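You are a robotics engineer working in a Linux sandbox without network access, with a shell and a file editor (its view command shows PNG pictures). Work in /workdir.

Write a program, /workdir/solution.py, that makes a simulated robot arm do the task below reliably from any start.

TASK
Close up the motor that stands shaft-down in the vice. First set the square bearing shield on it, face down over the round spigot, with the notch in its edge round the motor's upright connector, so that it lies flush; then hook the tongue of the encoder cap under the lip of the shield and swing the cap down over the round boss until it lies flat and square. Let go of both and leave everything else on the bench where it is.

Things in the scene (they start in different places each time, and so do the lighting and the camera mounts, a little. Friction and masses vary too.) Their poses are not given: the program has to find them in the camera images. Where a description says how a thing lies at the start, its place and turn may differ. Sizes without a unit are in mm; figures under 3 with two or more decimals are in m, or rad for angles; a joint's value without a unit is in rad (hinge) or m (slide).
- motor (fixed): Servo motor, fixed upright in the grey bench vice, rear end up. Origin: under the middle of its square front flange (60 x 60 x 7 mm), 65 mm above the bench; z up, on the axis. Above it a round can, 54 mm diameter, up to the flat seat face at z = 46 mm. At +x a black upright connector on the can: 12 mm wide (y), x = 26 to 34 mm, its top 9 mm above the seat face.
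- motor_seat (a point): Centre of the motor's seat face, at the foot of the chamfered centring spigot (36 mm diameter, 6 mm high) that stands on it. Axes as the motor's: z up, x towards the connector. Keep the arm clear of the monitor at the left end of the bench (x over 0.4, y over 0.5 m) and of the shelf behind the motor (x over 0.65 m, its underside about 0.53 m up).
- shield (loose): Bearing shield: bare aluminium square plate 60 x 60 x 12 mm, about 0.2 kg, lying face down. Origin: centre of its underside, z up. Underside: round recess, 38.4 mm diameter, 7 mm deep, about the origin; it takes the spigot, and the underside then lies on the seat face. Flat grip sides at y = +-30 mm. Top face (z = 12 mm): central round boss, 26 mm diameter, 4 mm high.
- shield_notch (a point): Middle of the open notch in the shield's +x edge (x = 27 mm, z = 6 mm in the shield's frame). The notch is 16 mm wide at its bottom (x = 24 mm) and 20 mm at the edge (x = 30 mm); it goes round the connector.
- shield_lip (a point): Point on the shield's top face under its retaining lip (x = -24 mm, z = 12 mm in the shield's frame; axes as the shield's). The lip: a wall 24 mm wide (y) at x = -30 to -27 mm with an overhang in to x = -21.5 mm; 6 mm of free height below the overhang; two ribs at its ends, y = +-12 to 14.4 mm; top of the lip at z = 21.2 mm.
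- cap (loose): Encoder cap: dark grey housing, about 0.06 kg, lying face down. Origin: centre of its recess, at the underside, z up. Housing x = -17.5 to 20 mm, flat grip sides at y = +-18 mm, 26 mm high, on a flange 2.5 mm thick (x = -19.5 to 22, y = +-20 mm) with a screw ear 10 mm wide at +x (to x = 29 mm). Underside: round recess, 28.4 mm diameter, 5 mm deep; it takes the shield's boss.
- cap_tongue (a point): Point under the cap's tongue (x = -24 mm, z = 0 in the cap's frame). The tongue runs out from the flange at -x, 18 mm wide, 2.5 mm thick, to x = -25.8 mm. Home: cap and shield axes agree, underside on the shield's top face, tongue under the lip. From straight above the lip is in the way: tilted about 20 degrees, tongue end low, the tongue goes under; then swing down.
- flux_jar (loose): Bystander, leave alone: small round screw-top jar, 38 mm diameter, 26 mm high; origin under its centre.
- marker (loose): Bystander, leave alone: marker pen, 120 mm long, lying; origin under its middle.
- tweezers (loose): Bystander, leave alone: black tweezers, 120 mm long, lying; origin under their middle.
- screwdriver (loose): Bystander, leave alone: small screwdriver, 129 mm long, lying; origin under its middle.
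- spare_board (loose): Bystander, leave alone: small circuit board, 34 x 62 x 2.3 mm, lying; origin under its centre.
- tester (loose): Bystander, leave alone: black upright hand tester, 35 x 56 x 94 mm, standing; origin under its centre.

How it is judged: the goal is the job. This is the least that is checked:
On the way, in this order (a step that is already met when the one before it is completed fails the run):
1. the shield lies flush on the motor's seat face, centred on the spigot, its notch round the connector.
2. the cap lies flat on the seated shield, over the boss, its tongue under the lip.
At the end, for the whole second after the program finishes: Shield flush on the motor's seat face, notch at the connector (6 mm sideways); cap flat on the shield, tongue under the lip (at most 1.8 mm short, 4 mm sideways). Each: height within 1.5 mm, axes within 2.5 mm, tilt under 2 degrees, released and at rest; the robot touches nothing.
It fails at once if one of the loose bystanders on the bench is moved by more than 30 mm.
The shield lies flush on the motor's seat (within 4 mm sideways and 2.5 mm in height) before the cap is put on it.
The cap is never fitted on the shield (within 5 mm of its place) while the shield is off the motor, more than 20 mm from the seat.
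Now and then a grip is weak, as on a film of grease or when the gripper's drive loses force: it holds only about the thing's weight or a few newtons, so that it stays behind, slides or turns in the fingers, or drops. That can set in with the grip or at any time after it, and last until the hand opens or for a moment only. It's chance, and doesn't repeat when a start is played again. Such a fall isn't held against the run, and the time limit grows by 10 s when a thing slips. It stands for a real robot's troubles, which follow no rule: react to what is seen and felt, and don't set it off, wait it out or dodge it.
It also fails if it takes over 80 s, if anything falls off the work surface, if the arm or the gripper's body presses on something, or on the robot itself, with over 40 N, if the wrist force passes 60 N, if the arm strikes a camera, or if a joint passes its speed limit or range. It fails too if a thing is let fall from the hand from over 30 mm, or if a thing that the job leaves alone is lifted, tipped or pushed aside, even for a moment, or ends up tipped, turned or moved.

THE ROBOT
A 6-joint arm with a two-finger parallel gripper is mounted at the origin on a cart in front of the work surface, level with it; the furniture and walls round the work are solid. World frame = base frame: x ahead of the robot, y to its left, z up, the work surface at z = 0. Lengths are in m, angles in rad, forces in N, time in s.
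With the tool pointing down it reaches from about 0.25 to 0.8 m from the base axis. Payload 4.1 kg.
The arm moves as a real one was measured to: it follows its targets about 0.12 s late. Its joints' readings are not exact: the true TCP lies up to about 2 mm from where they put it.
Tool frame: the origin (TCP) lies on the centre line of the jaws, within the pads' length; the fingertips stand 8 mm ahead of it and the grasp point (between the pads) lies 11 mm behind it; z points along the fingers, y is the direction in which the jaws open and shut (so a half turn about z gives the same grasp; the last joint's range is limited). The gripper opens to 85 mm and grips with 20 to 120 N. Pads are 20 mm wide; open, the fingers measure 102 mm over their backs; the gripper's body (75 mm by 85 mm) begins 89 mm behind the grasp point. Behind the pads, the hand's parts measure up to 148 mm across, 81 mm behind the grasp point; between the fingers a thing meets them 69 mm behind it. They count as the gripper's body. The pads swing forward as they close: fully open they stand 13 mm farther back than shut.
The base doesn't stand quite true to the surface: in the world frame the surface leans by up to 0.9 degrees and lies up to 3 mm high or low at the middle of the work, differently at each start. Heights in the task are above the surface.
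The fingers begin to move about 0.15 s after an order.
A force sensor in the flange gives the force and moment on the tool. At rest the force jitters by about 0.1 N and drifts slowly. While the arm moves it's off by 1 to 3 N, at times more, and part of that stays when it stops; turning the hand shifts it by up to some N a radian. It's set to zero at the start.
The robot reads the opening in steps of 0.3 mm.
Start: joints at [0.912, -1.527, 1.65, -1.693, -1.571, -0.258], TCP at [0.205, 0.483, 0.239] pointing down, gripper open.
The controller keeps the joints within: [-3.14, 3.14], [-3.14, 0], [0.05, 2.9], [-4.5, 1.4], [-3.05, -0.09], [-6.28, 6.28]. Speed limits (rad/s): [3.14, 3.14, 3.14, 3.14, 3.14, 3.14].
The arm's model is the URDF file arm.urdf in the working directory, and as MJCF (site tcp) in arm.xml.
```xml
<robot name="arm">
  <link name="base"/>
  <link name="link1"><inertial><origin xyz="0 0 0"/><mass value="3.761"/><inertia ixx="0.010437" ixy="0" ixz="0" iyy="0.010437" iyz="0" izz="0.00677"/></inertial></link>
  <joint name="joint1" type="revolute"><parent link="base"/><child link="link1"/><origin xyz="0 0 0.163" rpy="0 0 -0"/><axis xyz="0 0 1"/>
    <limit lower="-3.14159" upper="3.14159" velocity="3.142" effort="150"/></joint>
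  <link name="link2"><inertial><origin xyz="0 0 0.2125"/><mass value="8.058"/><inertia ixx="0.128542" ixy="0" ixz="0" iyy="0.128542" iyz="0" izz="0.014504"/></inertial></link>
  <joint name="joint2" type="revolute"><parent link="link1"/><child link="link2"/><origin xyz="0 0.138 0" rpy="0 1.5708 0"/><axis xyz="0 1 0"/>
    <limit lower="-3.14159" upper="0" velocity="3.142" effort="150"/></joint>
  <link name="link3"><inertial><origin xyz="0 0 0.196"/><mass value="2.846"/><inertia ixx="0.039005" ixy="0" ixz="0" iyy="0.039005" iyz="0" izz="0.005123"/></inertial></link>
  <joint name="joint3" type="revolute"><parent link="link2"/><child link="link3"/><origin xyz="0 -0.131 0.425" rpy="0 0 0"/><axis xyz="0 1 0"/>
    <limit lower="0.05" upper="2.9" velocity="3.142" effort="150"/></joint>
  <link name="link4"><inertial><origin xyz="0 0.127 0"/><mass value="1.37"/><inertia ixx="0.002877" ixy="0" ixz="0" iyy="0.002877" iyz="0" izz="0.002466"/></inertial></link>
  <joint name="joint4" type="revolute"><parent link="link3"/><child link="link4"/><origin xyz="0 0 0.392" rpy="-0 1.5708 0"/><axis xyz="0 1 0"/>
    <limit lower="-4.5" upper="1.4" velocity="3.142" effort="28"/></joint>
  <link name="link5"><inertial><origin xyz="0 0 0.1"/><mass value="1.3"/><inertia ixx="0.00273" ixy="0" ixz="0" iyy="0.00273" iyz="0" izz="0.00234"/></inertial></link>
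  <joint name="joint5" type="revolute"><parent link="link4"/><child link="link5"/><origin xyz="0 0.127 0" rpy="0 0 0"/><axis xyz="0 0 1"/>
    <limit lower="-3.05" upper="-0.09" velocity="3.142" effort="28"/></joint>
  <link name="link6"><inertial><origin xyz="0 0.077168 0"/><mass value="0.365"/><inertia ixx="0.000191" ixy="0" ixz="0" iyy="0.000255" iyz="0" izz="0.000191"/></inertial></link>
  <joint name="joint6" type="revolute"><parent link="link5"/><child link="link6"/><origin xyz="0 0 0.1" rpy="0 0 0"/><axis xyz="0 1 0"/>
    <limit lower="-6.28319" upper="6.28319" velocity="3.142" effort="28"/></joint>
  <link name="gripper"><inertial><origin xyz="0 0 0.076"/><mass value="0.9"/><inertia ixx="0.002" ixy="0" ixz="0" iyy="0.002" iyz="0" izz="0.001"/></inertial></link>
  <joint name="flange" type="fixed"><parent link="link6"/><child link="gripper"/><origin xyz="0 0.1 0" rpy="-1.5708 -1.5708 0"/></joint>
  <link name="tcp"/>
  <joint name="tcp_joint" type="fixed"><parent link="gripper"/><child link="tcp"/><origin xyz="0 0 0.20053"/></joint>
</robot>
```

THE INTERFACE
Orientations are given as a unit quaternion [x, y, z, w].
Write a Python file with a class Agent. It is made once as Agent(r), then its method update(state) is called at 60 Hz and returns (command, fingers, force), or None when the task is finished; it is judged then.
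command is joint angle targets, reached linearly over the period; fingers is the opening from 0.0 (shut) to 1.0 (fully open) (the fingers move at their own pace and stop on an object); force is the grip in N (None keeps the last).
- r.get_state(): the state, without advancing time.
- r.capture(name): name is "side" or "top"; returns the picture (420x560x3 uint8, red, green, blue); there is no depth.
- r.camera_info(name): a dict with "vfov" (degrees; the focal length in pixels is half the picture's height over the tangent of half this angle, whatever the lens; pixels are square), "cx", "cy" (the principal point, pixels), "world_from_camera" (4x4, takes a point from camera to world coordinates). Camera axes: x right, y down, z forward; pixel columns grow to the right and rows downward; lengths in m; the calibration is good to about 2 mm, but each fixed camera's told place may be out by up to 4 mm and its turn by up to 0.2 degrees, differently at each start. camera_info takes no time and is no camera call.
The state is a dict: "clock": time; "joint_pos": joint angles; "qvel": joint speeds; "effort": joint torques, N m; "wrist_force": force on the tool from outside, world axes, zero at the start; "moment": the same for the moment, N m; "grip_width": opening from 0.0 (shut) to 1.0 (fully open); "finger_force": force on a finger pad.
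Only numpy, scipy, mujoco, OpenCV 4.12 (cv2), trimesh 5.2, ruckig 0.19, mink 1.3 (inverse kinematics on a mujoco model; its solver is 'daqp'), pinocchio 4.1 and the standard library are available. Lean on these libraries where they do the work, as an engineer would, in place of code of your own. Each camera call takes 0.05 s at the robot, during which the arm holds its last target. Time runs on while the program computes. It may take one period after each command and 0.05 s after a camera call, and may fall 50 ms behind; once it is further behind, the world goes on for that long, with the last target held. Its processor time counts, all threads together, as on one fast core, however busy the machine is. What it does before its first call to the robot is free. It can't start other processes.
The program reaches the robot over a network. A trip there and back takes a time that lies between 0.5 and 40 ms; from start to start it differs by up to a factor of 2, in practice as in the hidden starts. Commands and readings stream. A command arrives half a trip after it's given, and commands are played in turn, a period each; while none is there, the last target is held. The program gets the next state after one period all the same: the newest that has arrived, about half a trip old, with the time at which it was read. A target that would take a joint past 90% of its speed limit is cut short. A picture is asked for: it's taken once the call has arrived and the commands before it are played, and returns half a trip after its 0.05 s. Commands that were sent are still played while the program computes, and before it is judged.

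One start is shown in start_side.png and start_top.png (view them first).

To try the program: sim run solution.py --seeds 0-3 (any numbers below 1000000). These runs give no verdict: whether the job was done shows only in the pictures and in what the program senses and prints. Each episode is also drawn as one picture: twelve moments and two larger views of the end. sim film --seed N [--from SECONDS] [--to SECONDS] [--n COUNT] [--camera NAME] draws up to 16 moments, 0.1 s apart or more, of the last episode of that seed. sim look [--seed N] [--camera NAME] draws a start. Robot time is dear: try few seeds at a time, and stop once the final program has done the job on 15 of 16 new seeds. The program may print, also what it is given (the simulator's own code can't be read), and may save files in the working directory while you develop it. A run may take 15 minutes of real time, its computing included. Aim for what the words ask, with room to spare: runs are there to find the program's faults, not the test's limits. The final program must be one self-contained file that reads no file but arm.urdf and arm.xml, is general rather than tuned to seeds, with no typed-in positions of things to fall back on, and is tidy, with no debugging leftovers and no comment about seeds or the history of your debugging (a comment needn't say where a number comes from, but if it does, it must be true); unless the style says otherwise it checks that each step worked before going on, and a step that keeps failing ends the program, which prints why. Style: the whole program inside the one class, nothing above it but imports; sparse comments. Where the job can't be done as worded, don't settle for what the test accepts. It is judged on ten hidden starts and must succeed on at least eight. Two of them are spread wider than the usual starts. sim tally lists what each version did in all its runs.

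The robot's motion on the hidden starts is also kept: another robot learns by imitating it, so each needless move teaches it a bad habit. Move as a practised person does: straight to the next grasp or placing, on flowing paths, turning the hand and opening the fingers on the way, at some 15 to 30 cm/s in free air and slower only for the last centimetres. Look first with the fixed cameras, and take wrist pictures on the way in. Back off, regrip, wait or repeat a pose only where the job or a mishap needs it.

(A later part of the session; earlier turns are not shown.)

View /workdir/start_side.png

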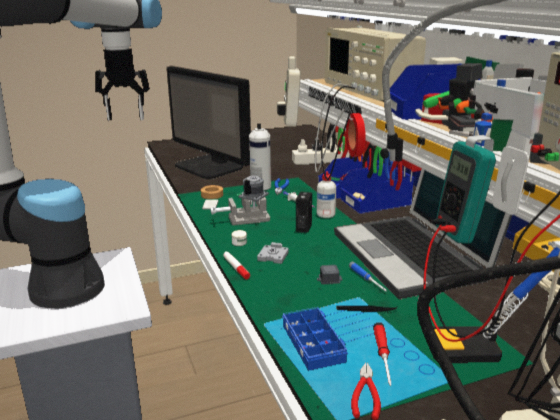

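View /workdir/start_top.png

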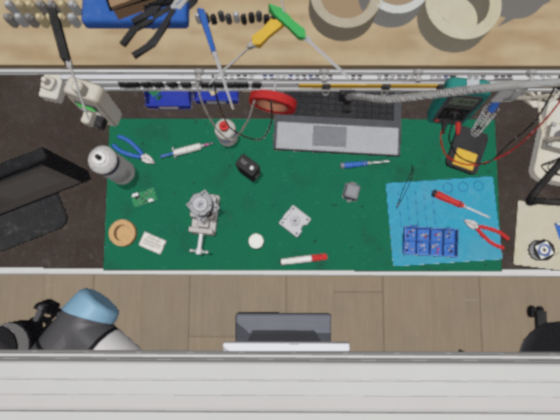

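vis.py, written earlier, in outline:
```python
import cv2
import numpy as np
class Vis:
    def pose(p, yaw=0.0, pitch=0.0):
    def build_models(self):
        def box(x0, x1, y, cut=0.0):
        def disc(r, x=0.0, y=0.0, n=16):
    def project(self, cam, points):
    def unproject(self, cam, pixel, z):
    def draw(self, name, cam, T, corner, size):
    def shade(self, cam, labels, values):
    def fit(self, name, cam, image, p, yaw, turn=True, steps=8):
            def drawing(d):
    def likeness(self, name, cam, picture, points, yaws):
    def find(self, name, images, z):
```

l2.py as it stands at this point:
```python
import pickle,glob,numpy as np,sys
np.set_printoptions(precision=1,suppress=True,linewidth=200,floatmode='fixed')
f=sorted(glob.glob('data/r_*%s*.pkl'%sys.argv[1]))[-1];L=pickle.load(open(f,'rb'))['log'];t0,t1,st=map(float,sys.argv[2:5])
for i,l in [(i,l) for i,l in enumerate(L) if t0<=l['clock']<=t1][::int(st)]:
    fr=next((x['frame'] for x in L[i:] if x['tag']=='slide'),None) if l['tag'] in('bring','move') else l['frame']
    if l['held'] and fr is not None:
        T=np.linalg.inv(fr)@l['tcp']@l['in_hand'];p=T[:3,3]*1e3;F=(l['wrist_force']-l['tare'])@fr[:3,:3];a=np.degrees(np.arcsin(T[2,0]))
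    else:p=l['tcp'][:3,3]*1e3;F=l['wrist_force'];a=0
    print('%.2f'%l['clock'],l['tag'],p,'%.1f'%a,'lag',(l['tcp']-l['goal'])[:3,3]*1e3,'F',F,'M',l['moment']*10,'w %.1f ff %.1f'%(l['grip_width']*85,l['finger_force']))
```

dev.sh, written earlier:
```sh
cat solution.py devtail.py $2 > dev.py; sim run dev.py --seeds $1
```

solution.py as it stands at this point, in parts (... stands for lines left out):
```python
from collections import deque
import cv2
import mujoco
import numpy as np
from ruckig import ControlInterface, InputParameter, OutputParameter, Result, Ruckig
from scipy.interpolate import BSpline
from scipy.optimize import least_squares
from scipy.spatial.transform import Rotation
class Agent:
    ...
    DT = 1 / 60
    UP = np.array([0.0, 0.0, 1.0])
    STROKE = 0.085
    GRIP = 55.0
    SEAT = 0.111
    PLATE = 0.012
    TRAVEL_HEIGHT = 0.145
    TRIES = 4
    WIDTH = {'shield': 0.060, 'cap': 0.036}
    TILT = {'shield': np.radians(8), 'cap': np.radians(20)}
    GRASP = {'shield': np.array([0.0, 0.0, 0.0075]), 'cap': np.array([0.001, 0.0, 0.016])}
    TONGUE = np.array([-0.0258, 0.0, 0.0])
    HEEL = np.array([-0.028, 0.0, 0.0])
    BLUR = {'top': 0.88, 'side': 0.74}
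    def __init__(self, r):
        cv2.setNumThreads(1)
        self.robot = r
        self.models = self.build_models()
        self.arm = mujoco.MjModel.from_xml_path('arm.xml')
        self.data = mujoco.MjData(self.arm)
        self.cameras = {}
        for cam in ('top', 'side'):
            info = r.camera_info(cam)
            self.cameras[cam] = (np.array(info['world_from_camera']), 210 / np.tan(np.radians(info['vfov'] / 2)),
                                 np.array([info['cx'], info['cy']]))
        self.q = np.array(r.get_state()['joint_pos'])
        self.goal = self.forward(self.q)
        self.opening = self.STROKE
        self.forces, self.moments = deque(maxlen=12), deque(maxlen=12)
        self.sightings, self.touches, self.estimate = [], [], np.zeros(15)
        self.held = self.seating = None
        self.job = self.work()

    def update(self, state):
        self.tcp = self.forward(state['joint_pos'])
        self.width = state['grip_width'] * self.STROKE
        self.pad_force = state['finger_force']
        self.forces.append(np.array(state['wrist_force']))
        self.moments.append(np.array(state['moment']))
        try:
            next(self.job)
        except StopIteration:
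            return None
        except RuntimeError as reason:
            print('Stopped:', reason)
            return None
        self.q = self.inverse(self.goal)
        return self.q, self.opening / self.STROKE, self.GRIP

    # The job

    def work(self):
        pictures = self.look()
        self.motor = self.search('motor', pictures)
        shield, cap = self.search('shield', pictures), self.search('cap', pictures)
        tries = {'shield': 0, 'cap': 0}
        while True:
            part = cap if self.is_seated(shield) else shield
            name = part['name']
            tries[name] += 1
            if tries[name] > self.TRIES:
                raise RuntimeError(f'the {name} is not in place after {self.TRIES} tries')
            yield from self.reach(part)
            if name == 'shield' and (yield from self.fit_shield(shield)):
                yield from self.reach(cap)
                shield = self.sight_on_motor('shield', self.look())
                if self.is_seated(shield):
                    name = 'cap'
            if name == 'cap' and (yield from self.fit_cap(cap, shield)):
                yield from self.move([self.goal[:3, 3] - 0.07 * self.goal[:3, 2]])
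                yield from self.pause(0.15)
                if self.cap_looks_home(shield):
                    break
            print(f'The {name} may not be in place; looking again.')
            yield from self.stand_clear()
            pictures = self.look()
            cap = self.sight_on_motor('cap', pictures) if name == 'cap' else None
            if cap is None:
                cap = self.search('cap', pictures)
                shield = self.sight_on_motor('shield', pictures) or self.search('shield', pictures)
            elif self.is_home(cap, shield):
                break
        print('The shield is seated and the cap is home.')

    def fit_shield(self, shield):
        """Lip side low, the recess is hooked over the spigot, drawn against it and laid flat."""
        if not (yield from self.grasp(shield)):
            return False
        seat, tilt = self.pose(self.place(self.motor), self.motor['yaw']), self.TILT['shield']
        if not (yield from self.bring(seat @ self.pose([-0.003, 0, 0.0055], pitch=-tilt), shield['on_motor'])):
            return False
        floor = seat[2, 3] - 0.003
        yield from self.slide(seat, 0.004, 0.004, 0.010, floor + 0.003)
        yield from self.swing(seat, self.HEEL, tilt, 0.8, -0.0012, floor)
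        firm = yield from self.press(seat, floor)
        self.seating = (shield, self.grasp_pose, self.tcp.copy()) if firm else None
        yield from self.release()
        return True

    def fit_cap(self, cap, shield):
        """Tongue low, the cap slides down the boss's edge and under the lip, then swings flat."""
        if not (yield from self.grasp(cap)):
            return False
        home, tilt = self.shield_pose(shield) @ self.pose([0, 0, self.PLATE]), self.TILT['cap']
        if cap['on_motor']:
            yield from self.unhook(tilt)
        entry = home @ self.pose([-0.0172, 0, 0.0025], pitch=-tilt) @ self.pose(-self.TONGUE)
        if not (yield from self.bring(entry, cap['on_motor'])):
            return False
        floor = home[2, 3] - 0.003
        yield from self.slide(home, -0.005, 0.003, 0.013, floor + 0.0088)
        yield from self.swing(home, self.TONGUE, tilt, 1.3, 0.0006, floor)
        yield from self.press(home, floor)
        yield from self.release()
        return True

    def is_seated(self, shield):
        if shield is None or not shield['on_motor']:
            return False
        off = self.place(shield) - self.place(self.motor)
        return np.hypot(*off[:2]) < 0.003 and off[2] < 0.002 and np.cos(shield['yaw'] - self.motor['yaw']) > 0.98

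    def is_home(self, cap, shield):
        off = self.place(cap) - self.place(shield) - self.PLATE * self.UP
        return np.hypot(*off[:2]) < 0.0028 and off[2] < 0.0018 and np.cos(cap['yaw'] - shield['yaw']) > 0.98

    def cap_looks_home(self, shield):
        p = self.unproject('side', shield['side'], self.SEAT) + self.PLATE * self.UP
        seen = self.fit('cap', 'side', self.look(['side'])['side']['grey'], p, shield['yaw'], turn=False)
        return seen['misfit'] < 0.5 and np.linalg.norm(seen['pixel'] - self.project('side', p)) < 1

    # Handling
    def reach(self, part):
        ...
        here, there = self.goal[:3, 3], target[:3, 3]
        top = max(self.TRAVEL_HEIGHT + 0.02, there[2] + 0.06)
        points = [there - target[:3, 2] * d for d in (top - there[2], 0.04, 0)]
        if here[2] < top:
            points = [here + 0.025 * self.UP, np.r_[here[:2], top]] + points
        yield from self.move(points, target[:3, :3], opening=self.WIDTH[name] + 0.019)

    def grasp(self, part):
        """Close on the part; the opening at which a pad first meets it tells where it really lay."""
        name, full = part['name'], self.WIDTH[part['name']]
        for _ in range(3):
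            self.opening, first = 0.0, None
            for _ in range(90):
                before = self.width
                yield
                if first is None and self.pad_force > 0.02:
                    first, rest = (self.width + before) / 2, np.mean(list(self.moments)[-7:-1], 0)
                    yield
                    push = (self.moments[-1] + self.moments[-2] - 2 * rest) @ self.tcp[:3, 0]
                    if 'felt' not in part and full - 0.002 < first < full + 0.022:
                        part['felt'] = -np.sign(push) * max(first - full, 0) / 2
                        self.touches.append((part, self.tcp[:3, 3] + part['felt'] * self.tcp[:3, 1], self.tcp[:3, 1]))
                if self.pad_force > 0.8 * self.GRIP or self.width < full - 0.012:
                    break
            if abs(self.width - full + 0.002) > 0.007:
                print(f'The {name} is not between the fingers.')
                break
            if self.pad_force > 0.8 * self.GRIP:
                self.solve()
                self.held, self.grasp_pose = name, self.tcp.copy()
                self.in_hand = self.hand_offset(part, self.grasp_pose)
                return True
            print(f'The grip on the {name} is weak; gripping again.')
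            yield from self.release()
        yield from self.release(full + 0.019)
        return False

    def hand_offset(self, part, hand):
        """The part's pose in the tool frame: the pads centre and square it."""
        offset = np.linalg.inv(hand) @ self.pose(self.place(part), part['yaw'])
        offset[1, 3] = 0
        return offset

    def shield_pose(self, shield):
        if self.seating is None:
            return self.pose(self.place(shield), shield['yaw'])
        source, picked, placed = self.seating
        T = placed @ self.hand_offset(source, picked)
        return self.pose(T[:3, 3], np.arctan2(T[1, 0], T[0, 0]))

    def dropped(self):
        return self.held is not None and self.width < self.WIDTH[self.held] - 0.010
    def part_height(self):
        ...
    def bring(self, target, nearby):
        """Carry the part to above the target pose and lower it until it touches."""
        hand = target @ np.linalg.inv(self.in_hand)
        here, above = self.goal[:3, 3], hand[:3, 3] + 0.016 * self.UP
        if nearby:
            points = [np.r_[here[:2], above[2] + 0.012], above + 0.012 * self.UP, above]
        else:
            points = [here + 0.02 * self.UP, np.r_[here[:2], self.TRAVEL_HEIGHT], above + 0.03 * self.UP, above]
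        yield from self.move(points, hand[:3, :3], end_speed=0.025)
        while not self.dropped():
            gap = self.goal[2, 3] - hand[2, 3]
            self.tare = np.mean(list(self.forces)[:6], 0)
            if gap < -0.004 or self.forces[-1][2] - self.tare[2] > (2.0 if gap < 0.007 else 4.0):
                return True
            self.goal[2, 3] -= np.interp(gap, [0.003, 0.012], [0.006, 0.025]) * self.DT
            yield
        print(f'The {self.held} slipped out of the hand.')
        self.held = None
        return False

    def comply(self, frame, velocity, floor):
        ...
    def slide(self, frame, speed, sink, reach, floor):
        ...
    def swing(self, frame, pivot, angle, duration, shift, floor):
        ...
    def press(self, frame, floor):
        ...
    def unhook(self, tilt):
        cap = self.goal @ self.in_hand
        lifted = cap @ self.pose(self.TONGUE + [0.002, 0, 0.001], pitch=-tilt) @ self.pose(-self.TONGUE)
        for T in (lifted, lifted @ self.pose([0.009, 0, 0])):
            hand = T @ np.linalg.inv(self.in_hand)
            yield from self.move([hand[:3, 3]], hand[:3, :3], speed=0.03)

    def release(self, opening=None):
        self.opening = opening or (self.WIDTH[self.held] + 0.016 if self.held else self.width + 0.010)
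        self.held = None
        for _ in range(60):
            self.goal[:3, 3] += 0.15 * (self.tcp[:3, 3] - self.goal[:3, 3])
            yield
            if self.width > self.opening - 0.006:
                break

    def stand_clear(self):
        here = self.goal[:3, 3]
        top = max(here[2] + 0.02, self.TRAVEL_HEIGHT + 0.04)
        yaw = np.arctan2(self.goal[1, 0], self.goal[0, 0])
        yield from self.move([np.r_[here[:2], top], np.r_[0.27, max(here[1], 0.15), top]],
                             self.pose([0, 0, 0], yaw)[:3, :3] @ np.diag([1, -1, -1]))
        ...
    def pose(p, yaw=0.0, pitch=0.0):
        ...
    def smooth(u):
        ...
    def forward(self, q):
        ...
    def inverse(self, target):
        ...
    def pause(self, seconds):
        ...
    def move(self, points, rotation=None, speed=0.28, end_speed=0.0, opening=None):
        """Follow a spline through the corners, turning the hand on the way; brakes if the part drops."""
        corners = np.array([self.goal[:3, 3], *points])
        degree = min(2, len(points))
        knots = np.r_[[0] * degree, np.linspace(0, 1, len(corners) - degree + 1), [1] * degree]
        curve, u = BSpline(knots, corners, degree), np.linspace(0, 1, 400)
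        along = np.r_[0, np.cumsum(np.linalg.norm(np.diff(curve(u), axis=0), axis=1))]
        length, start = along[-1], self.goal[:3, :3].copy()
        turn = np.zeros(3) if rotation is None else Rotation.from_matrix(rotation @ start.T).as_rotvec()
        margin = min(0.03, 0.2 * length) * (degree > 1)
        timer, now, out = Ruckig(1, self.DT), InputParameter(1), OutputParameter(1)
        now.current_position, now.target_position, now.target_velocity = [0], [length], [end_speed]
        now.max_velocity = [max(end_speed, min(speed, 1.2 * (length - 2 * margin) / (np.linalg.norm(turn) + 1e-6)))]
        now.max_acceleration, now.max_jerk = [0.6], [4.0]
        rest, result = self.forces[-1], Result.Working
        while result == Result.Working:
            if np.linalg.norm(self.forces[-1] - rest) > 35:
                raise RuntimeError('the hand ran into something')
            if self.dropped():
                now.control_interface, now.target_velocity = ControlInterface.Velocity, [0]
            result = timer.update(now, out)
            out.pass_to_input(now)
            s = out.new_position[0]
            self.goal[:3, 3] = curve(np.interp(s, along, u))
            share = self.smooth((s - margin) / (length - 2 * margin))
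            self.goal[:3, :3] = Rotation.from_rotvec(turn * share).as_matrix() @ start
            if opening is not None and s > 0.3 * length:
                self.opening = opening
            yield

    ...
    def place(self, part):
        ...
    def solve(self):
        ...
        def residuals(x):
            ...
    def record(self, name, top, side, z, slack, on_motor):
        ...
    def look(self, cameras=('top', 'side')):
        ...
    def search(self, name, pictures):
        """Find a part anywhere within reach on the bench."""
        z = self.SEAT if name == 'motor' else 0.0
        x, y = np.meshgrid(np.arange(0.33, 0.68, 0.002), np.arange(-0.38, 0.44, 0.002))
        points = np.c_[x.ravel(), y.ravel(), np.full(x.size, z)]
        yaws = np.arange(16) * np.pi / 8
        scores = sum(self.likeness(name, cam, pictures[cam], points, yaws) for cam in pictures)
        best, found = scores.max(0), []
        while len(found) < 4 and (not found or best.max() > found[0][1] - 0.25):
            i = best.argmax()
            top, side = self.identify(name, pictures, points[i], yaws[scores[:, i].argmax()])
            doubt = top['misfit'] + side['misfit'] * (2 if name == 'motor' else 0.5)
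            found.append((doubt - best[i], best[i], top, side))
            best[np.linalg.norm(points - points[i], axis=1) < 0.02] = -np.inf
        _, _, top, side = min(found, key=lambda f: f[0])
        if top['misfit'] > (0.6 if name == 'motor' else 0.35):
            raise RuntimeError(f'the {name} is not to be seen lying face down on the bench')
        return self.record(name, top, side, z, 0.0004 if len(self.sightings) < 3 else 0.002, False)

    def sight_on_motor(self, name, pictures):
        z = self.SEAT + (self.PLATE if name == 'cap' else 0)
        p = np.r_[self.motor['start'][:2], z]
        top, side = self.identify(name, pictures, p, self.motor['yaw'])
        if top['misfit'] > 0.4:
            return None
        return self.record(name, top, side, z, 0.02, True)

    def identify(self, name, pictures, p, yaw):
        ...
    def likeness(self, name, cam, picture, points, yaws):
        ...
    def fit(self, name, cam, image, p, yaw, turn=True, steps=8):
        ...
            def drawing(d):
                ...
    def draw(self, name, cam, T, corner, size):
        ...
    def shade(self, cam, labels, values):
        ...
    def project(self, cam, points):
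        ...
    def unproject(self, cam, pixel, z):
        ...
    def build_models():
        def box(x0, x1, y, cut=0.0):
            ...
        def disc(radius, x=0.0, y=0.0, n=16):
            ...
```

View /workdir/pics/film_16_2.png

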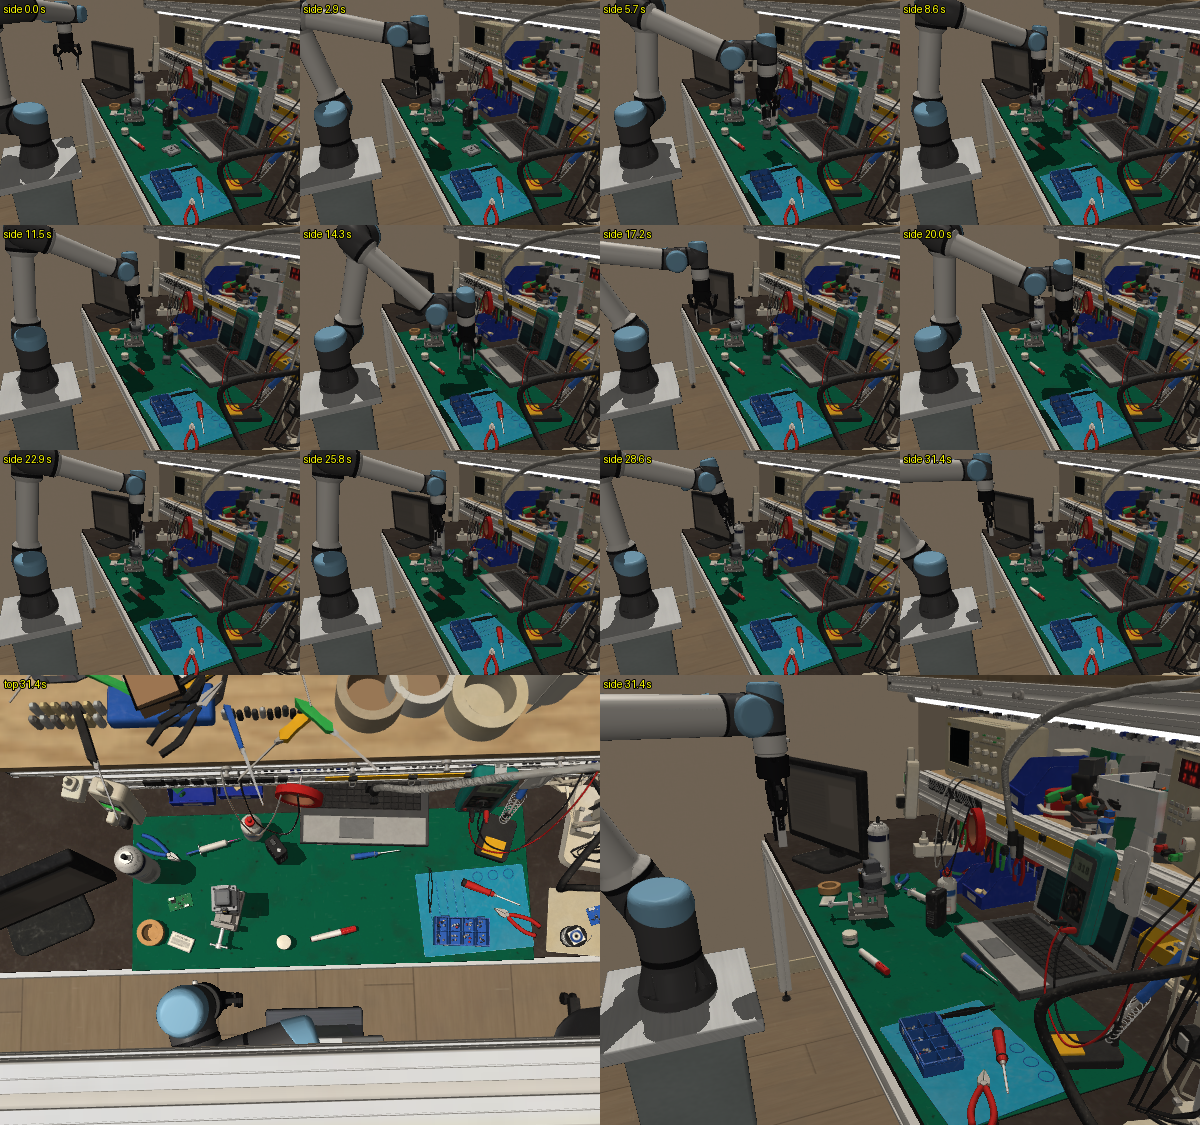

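```bash
cd /workdir; cat > v5.py <<'E'
import pickle,glob,numpy as np,cv2,sys
from vis import Vis
V=Vis();rows=[];N=8
for f in [f for a in sys.argv[1:] for f in sorted(glob.glob('data/r_*%s*.pkl'%a))[-1:]]:
  d=pickle.load(open(f,'rb'));V.cameras=d['cams'];ims=[]
  for n,k,im in d['pics'][2:]:
        c=V.project(n,d['sightings'][0]['start']+[0,0,.01]).astype(int);h=24
        ims.append(cv2.resize((255*(im[c[1]-h:c[1]+h,c[0]-h:c[0]+h]/255)**.7).astype('u1'),(240,240),interpolation=cv2.INTER_CUBIC))
  rows+=ims+[np.zeros((240,240,3),'u1')]*(-len(ims)%N)
cv2.imwrite('f.png',np.vstack([np.hstack(rows[i:i+N]) for i in range(0,len(rows),N)])[...,::-1])
E
python v5.py _497_; python l2.py _551_ 4.2 4.34 1;  python l2.py _497_ 4.68 4.8 1; python l2.py _497_ 19.0 19.22 1
```

View /workdir/f.png

```text
4.20 grasp [473.2 -79.4   6.9] 0.0 lag [-0.0  0.0  0.0] F [-5.7 -0.2 -0.4] M [-0.2  1.2 -0.2] w 73.0 ff 0.0
4.22 grasp [473.2 -79.4   6.9] 0.0 lag [-0.0  0.0  0.0] F [-5.8 -0.4 -0.3] M [ 0.0  1.2 -0.3] w 70.5 ff 0.0
4.23 grasp [473.2 -79.4   6.8] 0.0 lag [-0.0  0.0  0.0] F [-5.7 -0.5 -0.2] M [-0.0  1.2 -0.2] w 68.1 ff 0.0
4.25 grasp [473.2 -79.4   6.9] 0.0 lag [-0.0 -0.0  0.0] F [-5.8 -0.2 -0.5] M [-0.0  1.2 -0.2] w 65.6 ff 0.0
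4.27 grasp [473.2 -79.5   6.9] 0.0 lag [ 0.0 -0.1  0.0] F [-5.0 -0.6  0.8] M [-0.3  0.3 -0.4] w 63.2 ff 0.0
4.28 grasp [473.2 -79.5   6.9] 0.0 lag [ 0.0 -0.1  0.0] F [-5.8  0.0 -0.7] M [-0.0  1.3 -0.3] w 60.7 ff 0.0
4.30 grasp [473.3 -79.4   6.9] 0.0 lag [ 0.1 -0.1  0.1] F [-15.7   2.9  32.3] M [10.7 23.9  0.0] w 58.6 ff 19.7
4.32 move [473.6 -79.6   7.3] 0.0 lag [ 0.4 -0.2  0.4] F [-11.2   1.8  35.6] M [ 9.4 14.8  0.0] w 56.4 ff 48.0
4.33 move [474.1 -79.7   7.7] 0.0 lag [ 0.8 -0.3  0.9] F [-7.3  0.5 14.7] M [ 4.9  4.5 -0.1] w 55.8 ff 55.5
4.68 grasp [ 528.2 -152.7    6.4] 0.0 lag [-0.0  0.0  0.0] F [-1.2 -1.2  0.2] M [-0.4  0.6 -0.1] w 71.7 ff 0.0
4.70 grasp [ 528.2 -152.7    6.4] 0.0 lag [-0.0  0.0  0.0] F [-1.4 -1.1  0.4] M [-0.2  0.7 -0.3] w 69.3 ff 0.0
4.72 grasp [ 528.2 -152.7    6.4] 0.0 lag [-0.0  0.0 -0.0] F [-1.0 -1.1  0.3] M [-0.2  0.8 -0.2] w 66.8 ff 0.0
4.73 grasp [ 528.2 -152.7    6.4] 0.0 lag [-0.0  0.0  0.0] F [-1.1 -0.9  0.6] M [-0.1  0.9 -0.1] w 64.4 ff 0.0
4.75 grasp [ 528.2 -152.7    6.4] 0.0 lag [ 0.0 -0.0  0.0] F [-1.2 -5.6  2.3] M [-12.8  -0.8  -0.8] w 61.9 ff 1.5
4.77 grasp [ 528.2 -152.8    6.4] 0.0 lag [ 0.0 -0.1  0.1] F [-3.3 -0.6  5.4] M [7.9 5.8 0.2] w 59.5 ff 2.6
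4.78 grasp [ 528.4 -152.8    6.6] 0.0 lag [ 0.2 -0.1  0.2] F [-8.6  2.0 31.2] M [13.1 18.2  0.5] w 57.3 ff 31.8
4.80 move [ -25.3  370.1 -113.4] -0.0 lag [ 0.6 -0.3  0.7] F [ 5.0 -0.9 24.7] M [10.0 11.0  0.3] w 55.8 ff 54.9
19.01 grasp [563.2 -26.3  17.0] 0.0 lag [-0.1  0.0  0.1] F [-0.3 -0.2 -0.1] M [-3.8  2.0 -0.0] w 54.9 ff 0.0
19.02 grasp [563.2 -26.3  17.0] 0.0 lag [-0.0  0.0  0.0] F [-0.4 -0.4  0.0] M [-3.9  2.0 -0.1] w 54.6 ff 0.0
19.04 grasp [563.2 -26.3  17.0] 0.0 lag [-0.0  0.0  0.0] F [-0.1 -0.5  0.1] M [-3.7  1.9 -0.1] w 52.7 ff 0.0
19.06 grasp [563.2 -26.3  17.0] 0.0 lag [-0.0  0.0  0.0] F [-0.4 -0.2  0.0] M [-3.8  2.0  0.0] w 50.3 ff 0.0
19.07 grasp [563.2 -26.3  17.0] 0.0 lag [-0.0  0.0  0.0] F [-0.4 -0.3 -0.2] M [-3.9  2.0  0.0] w 47.8 ff 0.0
19.09 grasp [563.3 -26.4  17.0] 0.0 lag [-0.0 -0.0  0.0] F [-0.3 -0.5  0.0] M [-4.0  2.0  0.1] w 45.4 ff 0.0
19.11 grasp [563.2 -26.4  17.0] 0.0 lag [-0.0 -0.0  0.0] F [ 0.0 -0.2  0.0] M [-3.9  2.1 -0.1] w 42.9 ff 0.0
19.12 grasp [563.2 -26.4  17.0] 0.0 lag [-0.0 -0.0 -0.0] F [-0.2 -0.3  0.1] M [-3.8  2.0 -0.2] w 40.5 ff 0.0
19.14 grasp [563.3 -26.4  17.0] 0.0 lag [-0.0 -0.0  0.0] F [-0.4 -0.4  0.0] M [-4.0  2.1 -0.1] w 38.0 ff 0.0
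19.16 grasp [563.2 -26.3  17.0] 0.0 lag [-0.0  0.0 -0.0] F [-0.3 -2.0  5.1] M [-5.6 -4.1 -1.6] w 35.6 ff 4.2
19.18 grasp [563.4 -26.4  17.2] 0.0 lag [ 0.2 -0.1  0.2] F [-3.9 -0.9 14.9] M [4.8 7.3 1.8] w 33.4 ff 37.2
19.19 move [ -65.0  243.1 -125.3] 0.0 lag [ 0.4 -0.1  0.5] F [-1.6 -0.7  7.2] M [-0.4  1.3 -0.1] w 32.2 ff 55.4
19.21 move [ -65.1  243.1 -125.3] 0.0 lag [ 0.5 -0.1  0.5] F [-0.6 -1.3  7.9] M [1.0 2.7 0.4] w 32.2 ff 55.6
```

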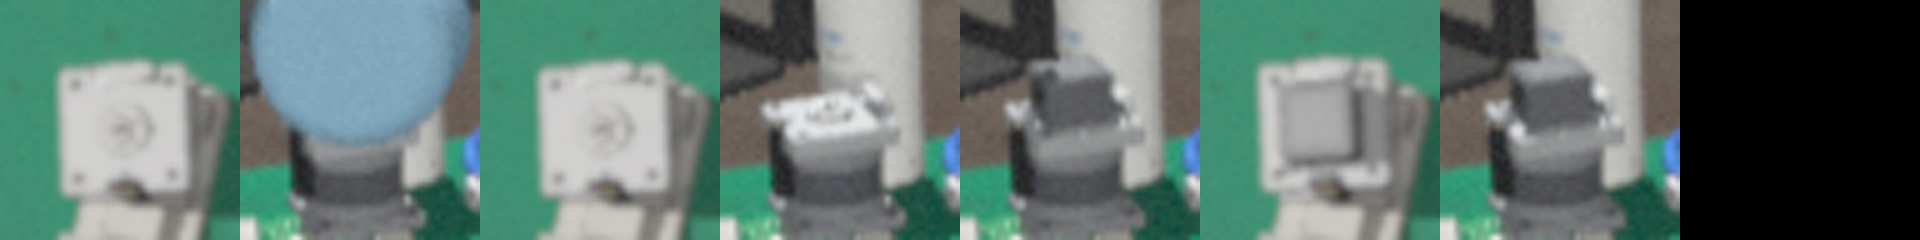

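```bash
cd /workdir; cat > ed.py <<'E'
import re
def load(): return open('solution.py').read()
def method(s,name,new):
    m=re.search(r'^    def %s\(.*?(?=^    (def |@|# [A-Z])|\Z)'%name,s,re.S|re.M); assert m,name
    return s[:m.start()]+(new.strip('\n')+'\n\n' if new.strip() else '')+s[m.end():]
def rep(s,a,b):
    assert s.count(a)==1,(s.count(a),a); return s.replace(a,b)
def save(s): open('solution.py','w').write(s.rstrip('\n')+'\n')
E
python - <<'E'
from ed import *
s=load()
s=method(s,'work','''
    def work(self):
        pictures = self.look()
        self.motor, shield, cap = (self.search(name, pictures) for name in ('motor', 'shield', 'cap'))
        tries = {'shield': 0, 'cap': 0}
        while True:
            for name, part in (('motor', self.motor), ('shield', shield), ('cap', cap)):
                if part is None:
                    raise RuntimeError(f'the {name} is not to be seen, or does not lie face down')
            name = 'cap' if self.is_seated(shield) else 'shield'
            tries[name] += 1
            if tries[name] > self.TRIES:
                raise RuntimeError(f'the {name} is not in place after {self.TRIES} tries')
            yield from self.reach(cap if name == 'cap' else shield)
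            if name == 'shield' and (yield from self.fit_shield(shield)):
                yield from self.reach(cap)
                if self.shield_looks_centred():
                    name = 'cap'
            if name == 'cap' and (yield from self.fit_cap(cap, shield)):
                yield from self.move([self.goal[:3, 3] - 0.06 * self.goal[:3, 2]])
                break
            print(f'The {name} may not be in place; looking again.')
            yield from self.stand_clear()
            pictures = self.look()
            shield = self.search('shield', pictures) or self.sight_on_motor('shield', pictures)
            cap = self.search('cap', pictures) or self.sight_on_motor('cap', pictures)
            if self.is_seated(shield) and self.is_home(cap, shield):
                break
        print('The shield is seated and the cap is home.')
''')
s=method(s,'fit_shield','''
    def fit_shield(self, shield):
        """Lip side low, the recess is hooked over the spigot, drawn against it and laid flat."""
        self.seating = None
        if not (yield from self.grasp(shield)):
            return False
        seat, tilt = self.pose(self.place(self.motor), self.motor['yaw']), self.TILT['shield']
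        if not (yield from self.bring(seat @ self.pose([-0.003, 0, 0.005], pitch=-tilt), shield['on_motor'])):
            return False
        floor = seat[2, 3] - 0.003
        hooked = yield from self.slide(seat, 0.0015, 0.004, floor + 0.003)
        yield from self.swing(seat, self.HEEL, tilt, 0.7, -0.002, floor)
        firm = yield from self.press(seat, floor)
        sure = hooked and firm and not self.slipped and (self.tcp @ self.in_hand)[2, 3] < seat[2, 3] + 0.0035
        if sure:
            self.seating = (shield, self.grasp_pose, self.tcp.copy())
            self.solve()
        yield from self.release()
        return sure
''')
s=method(s,'fit_cap','''
    def fit_cap(self, cap, shield):
        """Tongue low, the cap slides down the boss's edge and under the lip, then swings flat."""
        if not (yield from self.grasp(cap)):
            return False
        home, tilt = self.shield_pose(shield) @ self.pose([0, 0, self.PLATE]), self.TILT['cap']
        if cap['on_motor']:
            yield from self.unhook(tilt)
        entry = home @ self.pose([-0.0178, 0, 0.0022], pitch=-tilt) @ self.pose(-self.TONGUE)
        if not (yield from self.bring(entry, cap['on_motor'])):
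            return False
        floor = home[2, 3] - 0.003
        hooked = yield from self.slide(home, -0.0035, 0.003, floor + 0.008)
        yield from self.swing(home, self.TONGUE, tilt, 1.1, 0.0013, floor)
        firm = yield from self.press(home, floor)
        sure = hooked and firm and not self.slipped and (self.tcp @ self.in_hand)[2, 3] < home[2, 3] + 0.002
        yield from self.release()
        return sure
''')
s=method(s,'cap_looks_home','''
    def shield_looks_centred(self):
        seen = self.fit('shield', 'top', self.look(['top'])['top']['grey'], self.motor['start'], self.motor['yaw'])
        off = np.linalg.norm(self.unproject('top', seen['pixel'], self.SEAT) - self.motor['start'])
        return seen['misfit'] < 0.4 and off < 0.0035 and np.cos(seen['yaw'] - self.motor['yaw']) > 0.98
''')
s=rep(s,"    def is_home(self, cap, shield):\n","    def is_home(self, cap, shield):\n        if cap is None or not cap['on_motor']:\n            return False\n")
s=method(s,'grasp','''
    def grasp(self, part):
        name, size = part['name'], self.WIDTH[part['name']]
        for _ in range(3):
            offset = yield from self.close(size)
            if abs(self.width - size + 0.002) > 0.007:
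                print(f'The {name} is not between the fingers.')
                break
            if 'felt' not in part:
                part['felt'] = offset
                self.touches.append((part, self.goal[:3, 3] + offset * self.goal[:3, 1], self.goal[:3, 1].copy()))
                self.solve()
            if self.pad_force > 0.8 * self.GRIP:
                self.held, self.slipped, self.grasp_pose = name, False, self.goal.copy()
                self.in_hand = self.hand_offset(part, self.grasp_pose)
                return True
            print(f'The grip on the {name} is weak; gripping again.')
            yield from self.release(size + 0.010)
        yield from self.release(size + 0.019)
        return False

    def close(self, size):
        """Close the fingers; returns how far off centre the part lay, from when and which pad met it first."""
        first, push = None, 0.0
        self.opening = self.width
        for _ in range(70):
            self.opening = self.opening - 0.055 * self.DT if self.opening > size - 0.005 else 0.0
            before = self.width
            if first is None:
                moment, place = np.mean(list(self.moments)[-4:], 0), self.tcp[:3, 3]
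            yield
            if first is None and self.pad_force > 0.005:
                first = (before + self.width) / 2
            if first is not None and self.width > size and self.pad_force < 3:
                bent = (self.tcp[:3, 3] - place) @ self.tcp[:3, 1]
                push += 15000 * bent - (self.moments[-1] - moment) @ self.tcp[:3, 0] / 0.2
            if self.pad_force > 0.8 * self.GRIP or self.width < size - 0.012:
                break
        return np.sign(push) * ((first or size) - size) / 2
''')
s=method(s,'slide','''
    def slide(self, frame, wall, sink, floor):
        """Bearing down, slide along the frame's x to a wall expected to stop the part at x = wall."""
        way, stopped = np.sign(wall), 0
        for _ in range(240):
            left = way * (wall - (np.linalg.inv(frame) @ self.goal @ self.in_hand)[0, 3])
            speed = np.interp(left, [0.001, 0.004], [0.0045, 0.008])
            _, velocity = self.comply(frame, np.array([way * speed, 0, -sink - 0.4 * (speed - 0.0045)]), floor)
            stopped = stopped + 1 if way * velocity[0] < 0.002 and np.abs(velocity[1:]).max() < 0.0012 else 0
            if stopped > 3 or left < -0.005:
                return abs(left) < 0.005
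            yield
        return False
''')
s=rep(s,"rest, result = self.forces[-1], Result.Working","result = Result.Working")
s=rep(s,"np.linalg.norm(self.forces[-1] - rest) > 35","np.linalg.norm(np.mean(list(self.forces)[-3:], 0)) > 38")
s=rep(s,"        self.moments.append(np.array(state['moment']))\n","        self.moments.append(np.array(state['moment']))\n        if self.held and self.pad_force < 0.6 * self.GRIP:\n            self.slipped = True\n")
s=rep(s,"        self.held = self.seating = None\n","        self.held, self.seating, self.slipped = None, None, False\n")
s=rep(s,"            raise RuntimeError(f'the {name} is not to be seen lying face down on the bench')\n","            return None\n")
s=method(s,'release','''
    def release(self, opening=None):
        self.opening = opening or self.WIDTH[self.held] + 0.016
        self.held = None
        for _ in range(60):
            self.goal[:3, 3] += 0.15 * (self.tcp[:3, 3] - self.goal[:3, 3])
            yield
            if self.width > self.opening - 0.008:
                break
''')
s=rep(s,"hand[:3, 3] + 0.016 * self.UP","hand[:3, 3] + 0.014 * self.UP")
s=rep(s,"[0.003, 0.012], [0.006, 0.025]","[0.002, 0.009], [0.007, 0.025]")
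s=rep(s,"        if top['misfit'] > 0.4:\n","        if top['misfit'] > 0.9:\n")
save(s)
E
cat > extra.py <<'E'
    def work(s):
        yield from super().work()
        yield from s.pause(.15); s.look(['side'])
        yield from s.stand_clear(); p = s.look()
        s.sight_on_motor('shield', p); s.sight_on_motor('cap', p)
E
sh dev.sh 0-3 extra.py
```

```text
seed 0: stopped at 27.70 s: the arm or the gripper's body pressed on something with over 40 N (gripper body/arm wrist3 on low_shelf_c1) (27.7 s, 1.55 s of it while the program computed)
  peaks (forces smoothed over 0.04 s; joint_speed as a share of its limit): {'wrist_N': 38.11, 'joint_speed': 0.35}
  printed:
    seen motor [521.9 278.1 111.4] yaw 215.0 mis 0.35 0.32
    seen shield [464.2 -35.7  -0.8] yaw 237.8 mis 0.16 0.18
    seen cap [ 479.9 -171.2   -1. ] yaw 235.0 mis 0.10 0.19
    grasp shield True felt 0.6 shift [ 0.4 -0.3  0. ] t 4.9
     slide True [-2.9  0.1  5.8] -> [3.  0.4 5. ] t 9.7
     press True [2.  0.3 2.1] -> [1.9 0.4 2. ] t 10.5
    grasp cap True felt 0.0 shift [-0. -0.  0.] t 14.3
      WEAK move t 14.47 ff 15.7 w 34.9
     slide False [ 6.4 -0.   7.9] -> [-7.9  0.   4.9] t 21.0
      firm again swing t 21.30 ff 60.8 w 32.2
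     press True [-7.9  0.3  1.7] -> [-7.1  0.   3.2] t 22.8
    The cap may not be in place; looking again.
    seen shield [677.5  -7.2   7.6] yaw 356.9 mis 0.22 0.24
    seen cap [670.4  -3.7  -2.4] yaw 272.2 mis 0.24 0.28
seed 1: ran (26.08 s, 0.7 s of it while the program computed)
  peaks (forces smoothed over 0.04 s; joint_speed as a share of its limit): {'wrist_N': 19.33, 'joint_speed': 0.26}
  printed:
    seen motor [554.4 283.  110.2] yaw 222.7 mis 0.34 0.37
    seen shield [473.2 -78.8  -0.7] yaw 181.6 mis 0.14 0.20
    seen cap [ 564.4 -200.6   -1.2] yaw 172.3 mis 0.17 0.21
    grasp shield True felt 2.7 shift [-0.4 -2.6  0.4] t 4.6
     slide True [-2.9 -0.   4.4] -> [1.1 0.2 4. ] t 9.4
     press True [0.  0.2 1.1] -> [-0.2  0.2  1.1] t 10.3
    grasp cap True felt -0.0 shift [ 0. -0. -0.] t 14.1
     slide True [ 6.4  0.  10.2] -> [-4.3  0.2  8. ] t 20.1
     press True [-1.5  0.2 -0. ] -> [-1.6  0.3 -0.2] t 21.4
    The shield is seated and the cap is home.
    seen shield [556.5 280.9 117. ] yaw 310.7 mis 0.58 0.67 off [1.6 1.4 6.6]
    seen cap [555.3 280.8 123.1] yaw 221.5 mis 0.51 0.30 off [ 0.5  1.4 12.6]
seed 2: stopped at 26.27 s: the arm or the gripper's body pressed on something with over 40 N (gripper body/arm wrist3 on low_shelf_c1) (26.27 s, 1.31 s of it while the program computed)
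  peaks (forces smoothed over 0.04 s; joint_speed as a share of its limit): {'wrist_N': 58.43, 'joint_speed': 0.66}
  printed:
    seen motor [495.2 219.7 111.7] yaw 181.1 mis 0.43 0.39
    seen shield [ 528.2 -152.8   -1.1] yaw 195.7 mis 0.13 0.20
    seen cap [563.5 -23.8   0.2] yaw 242.4 mis 0.22 0.24
    grasp shield True felt 1.5 shift [-0.  -1.5  0.2] t 5.0
     slide True [-2.9  0.1  5.9] -> [1.4 0.4 5.2] t 9.6
     press True [0.4 0.3 2.5] -> [0.2 0.3 2.6] t 10.6
    grasp cap True felt -1.4 shift [-1.5 -0.2  0. ] t 13.7
     slide False [ 6.4 -0.   9.5] -> [-8.1 -0.   6.6] t 19.8
     press True [-7.8 -0.2  3.6] -> [-6.3 -0.1  5.1] t 21.4
    The cap may not be in place; looking again.
    seen shield [678.2  -4.9   8.9] yaw 357.6 mis 0.24 0.22
    seen cap [498.3 215.6 128.2] yaw 89.9 mis 0.64 0.36 off [ 3.8 -0.7 16.3]
seed 3: stopped at 33.06 s: the arm or the gripper's body pressed on something with over 40 N (gripper body/arm wrist3 on low_shelf_c1) (33.06 s, 1.27 s of it while the program computed)
  peaks (forces smoothed over 0.04 s; joint_speed as a share of its limit): {'wrist_N': 39.58, 'joint_speed': 0.43}
  printed:
    seen motor [433.6 235.3 110. ] yaw 201.7 mis 0.34 0.41
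    seen shield [ 528.7 -161.5   -0.2] yaw 202.9 mis 0.13 0.19
    seen cap [473.3 -21.   -0.7] yaw 193.7 mis 0.09 0.19
    grasp shield True felt -2.0 shift [-0.2  1.9 -0.3] t 4.9
      WEAK move t 5.09 ff 20.1 w 58.2
    The shield slipped out of the hand.
    The shield may not be in place; looking again.
    seen shield [ 529.5 -161.3   -0.6] yaw 203.0 mis 0.13 0.19
    seen cap [473.1 -19.1  -0.8] yaw 193.3 mis 0.09 0.17
    grasp shield True felt 0.0 shift [-0. -0.  0.] t 11.6
     slide True [-2.9 -0.   5.8] -> [1.8 0.1 5.2] t 16.5
     press True [ 0.7 -0.   2.3] -> [0.5 0.  2.3] t 17.5
    grasp cap True felt -0.5 shift [ 0.5  0.4 -0.2] t 20.6
     slide False [6.4 0.  9.9] -> [-8.1  0.   7.3] t 26.9
     press True [-7.7  0.2  4.1] -> [-6.   0.1  5.6] t 28.6
    The cap may not be in place; looking again.
    seen shield [679.2 -10.7  -4.6] yaw 356.0 mis 0.21 0.35
    seen cap [440.5 250.1 118.5] yaw 296.9 mis 0.49 0.57 off [11.5 12.6 11.4]
seed 0 drawn, picture: /workdir/pics/film_20_0.png
seed 1 drawn, picture: /workdir/pics/film_20_1.png
seed 2 drawn, picture: /workdir/pics/film_20_2.png
seed 3 drawn, picture: /workdir/pics/film_20_3.png
4 run
```

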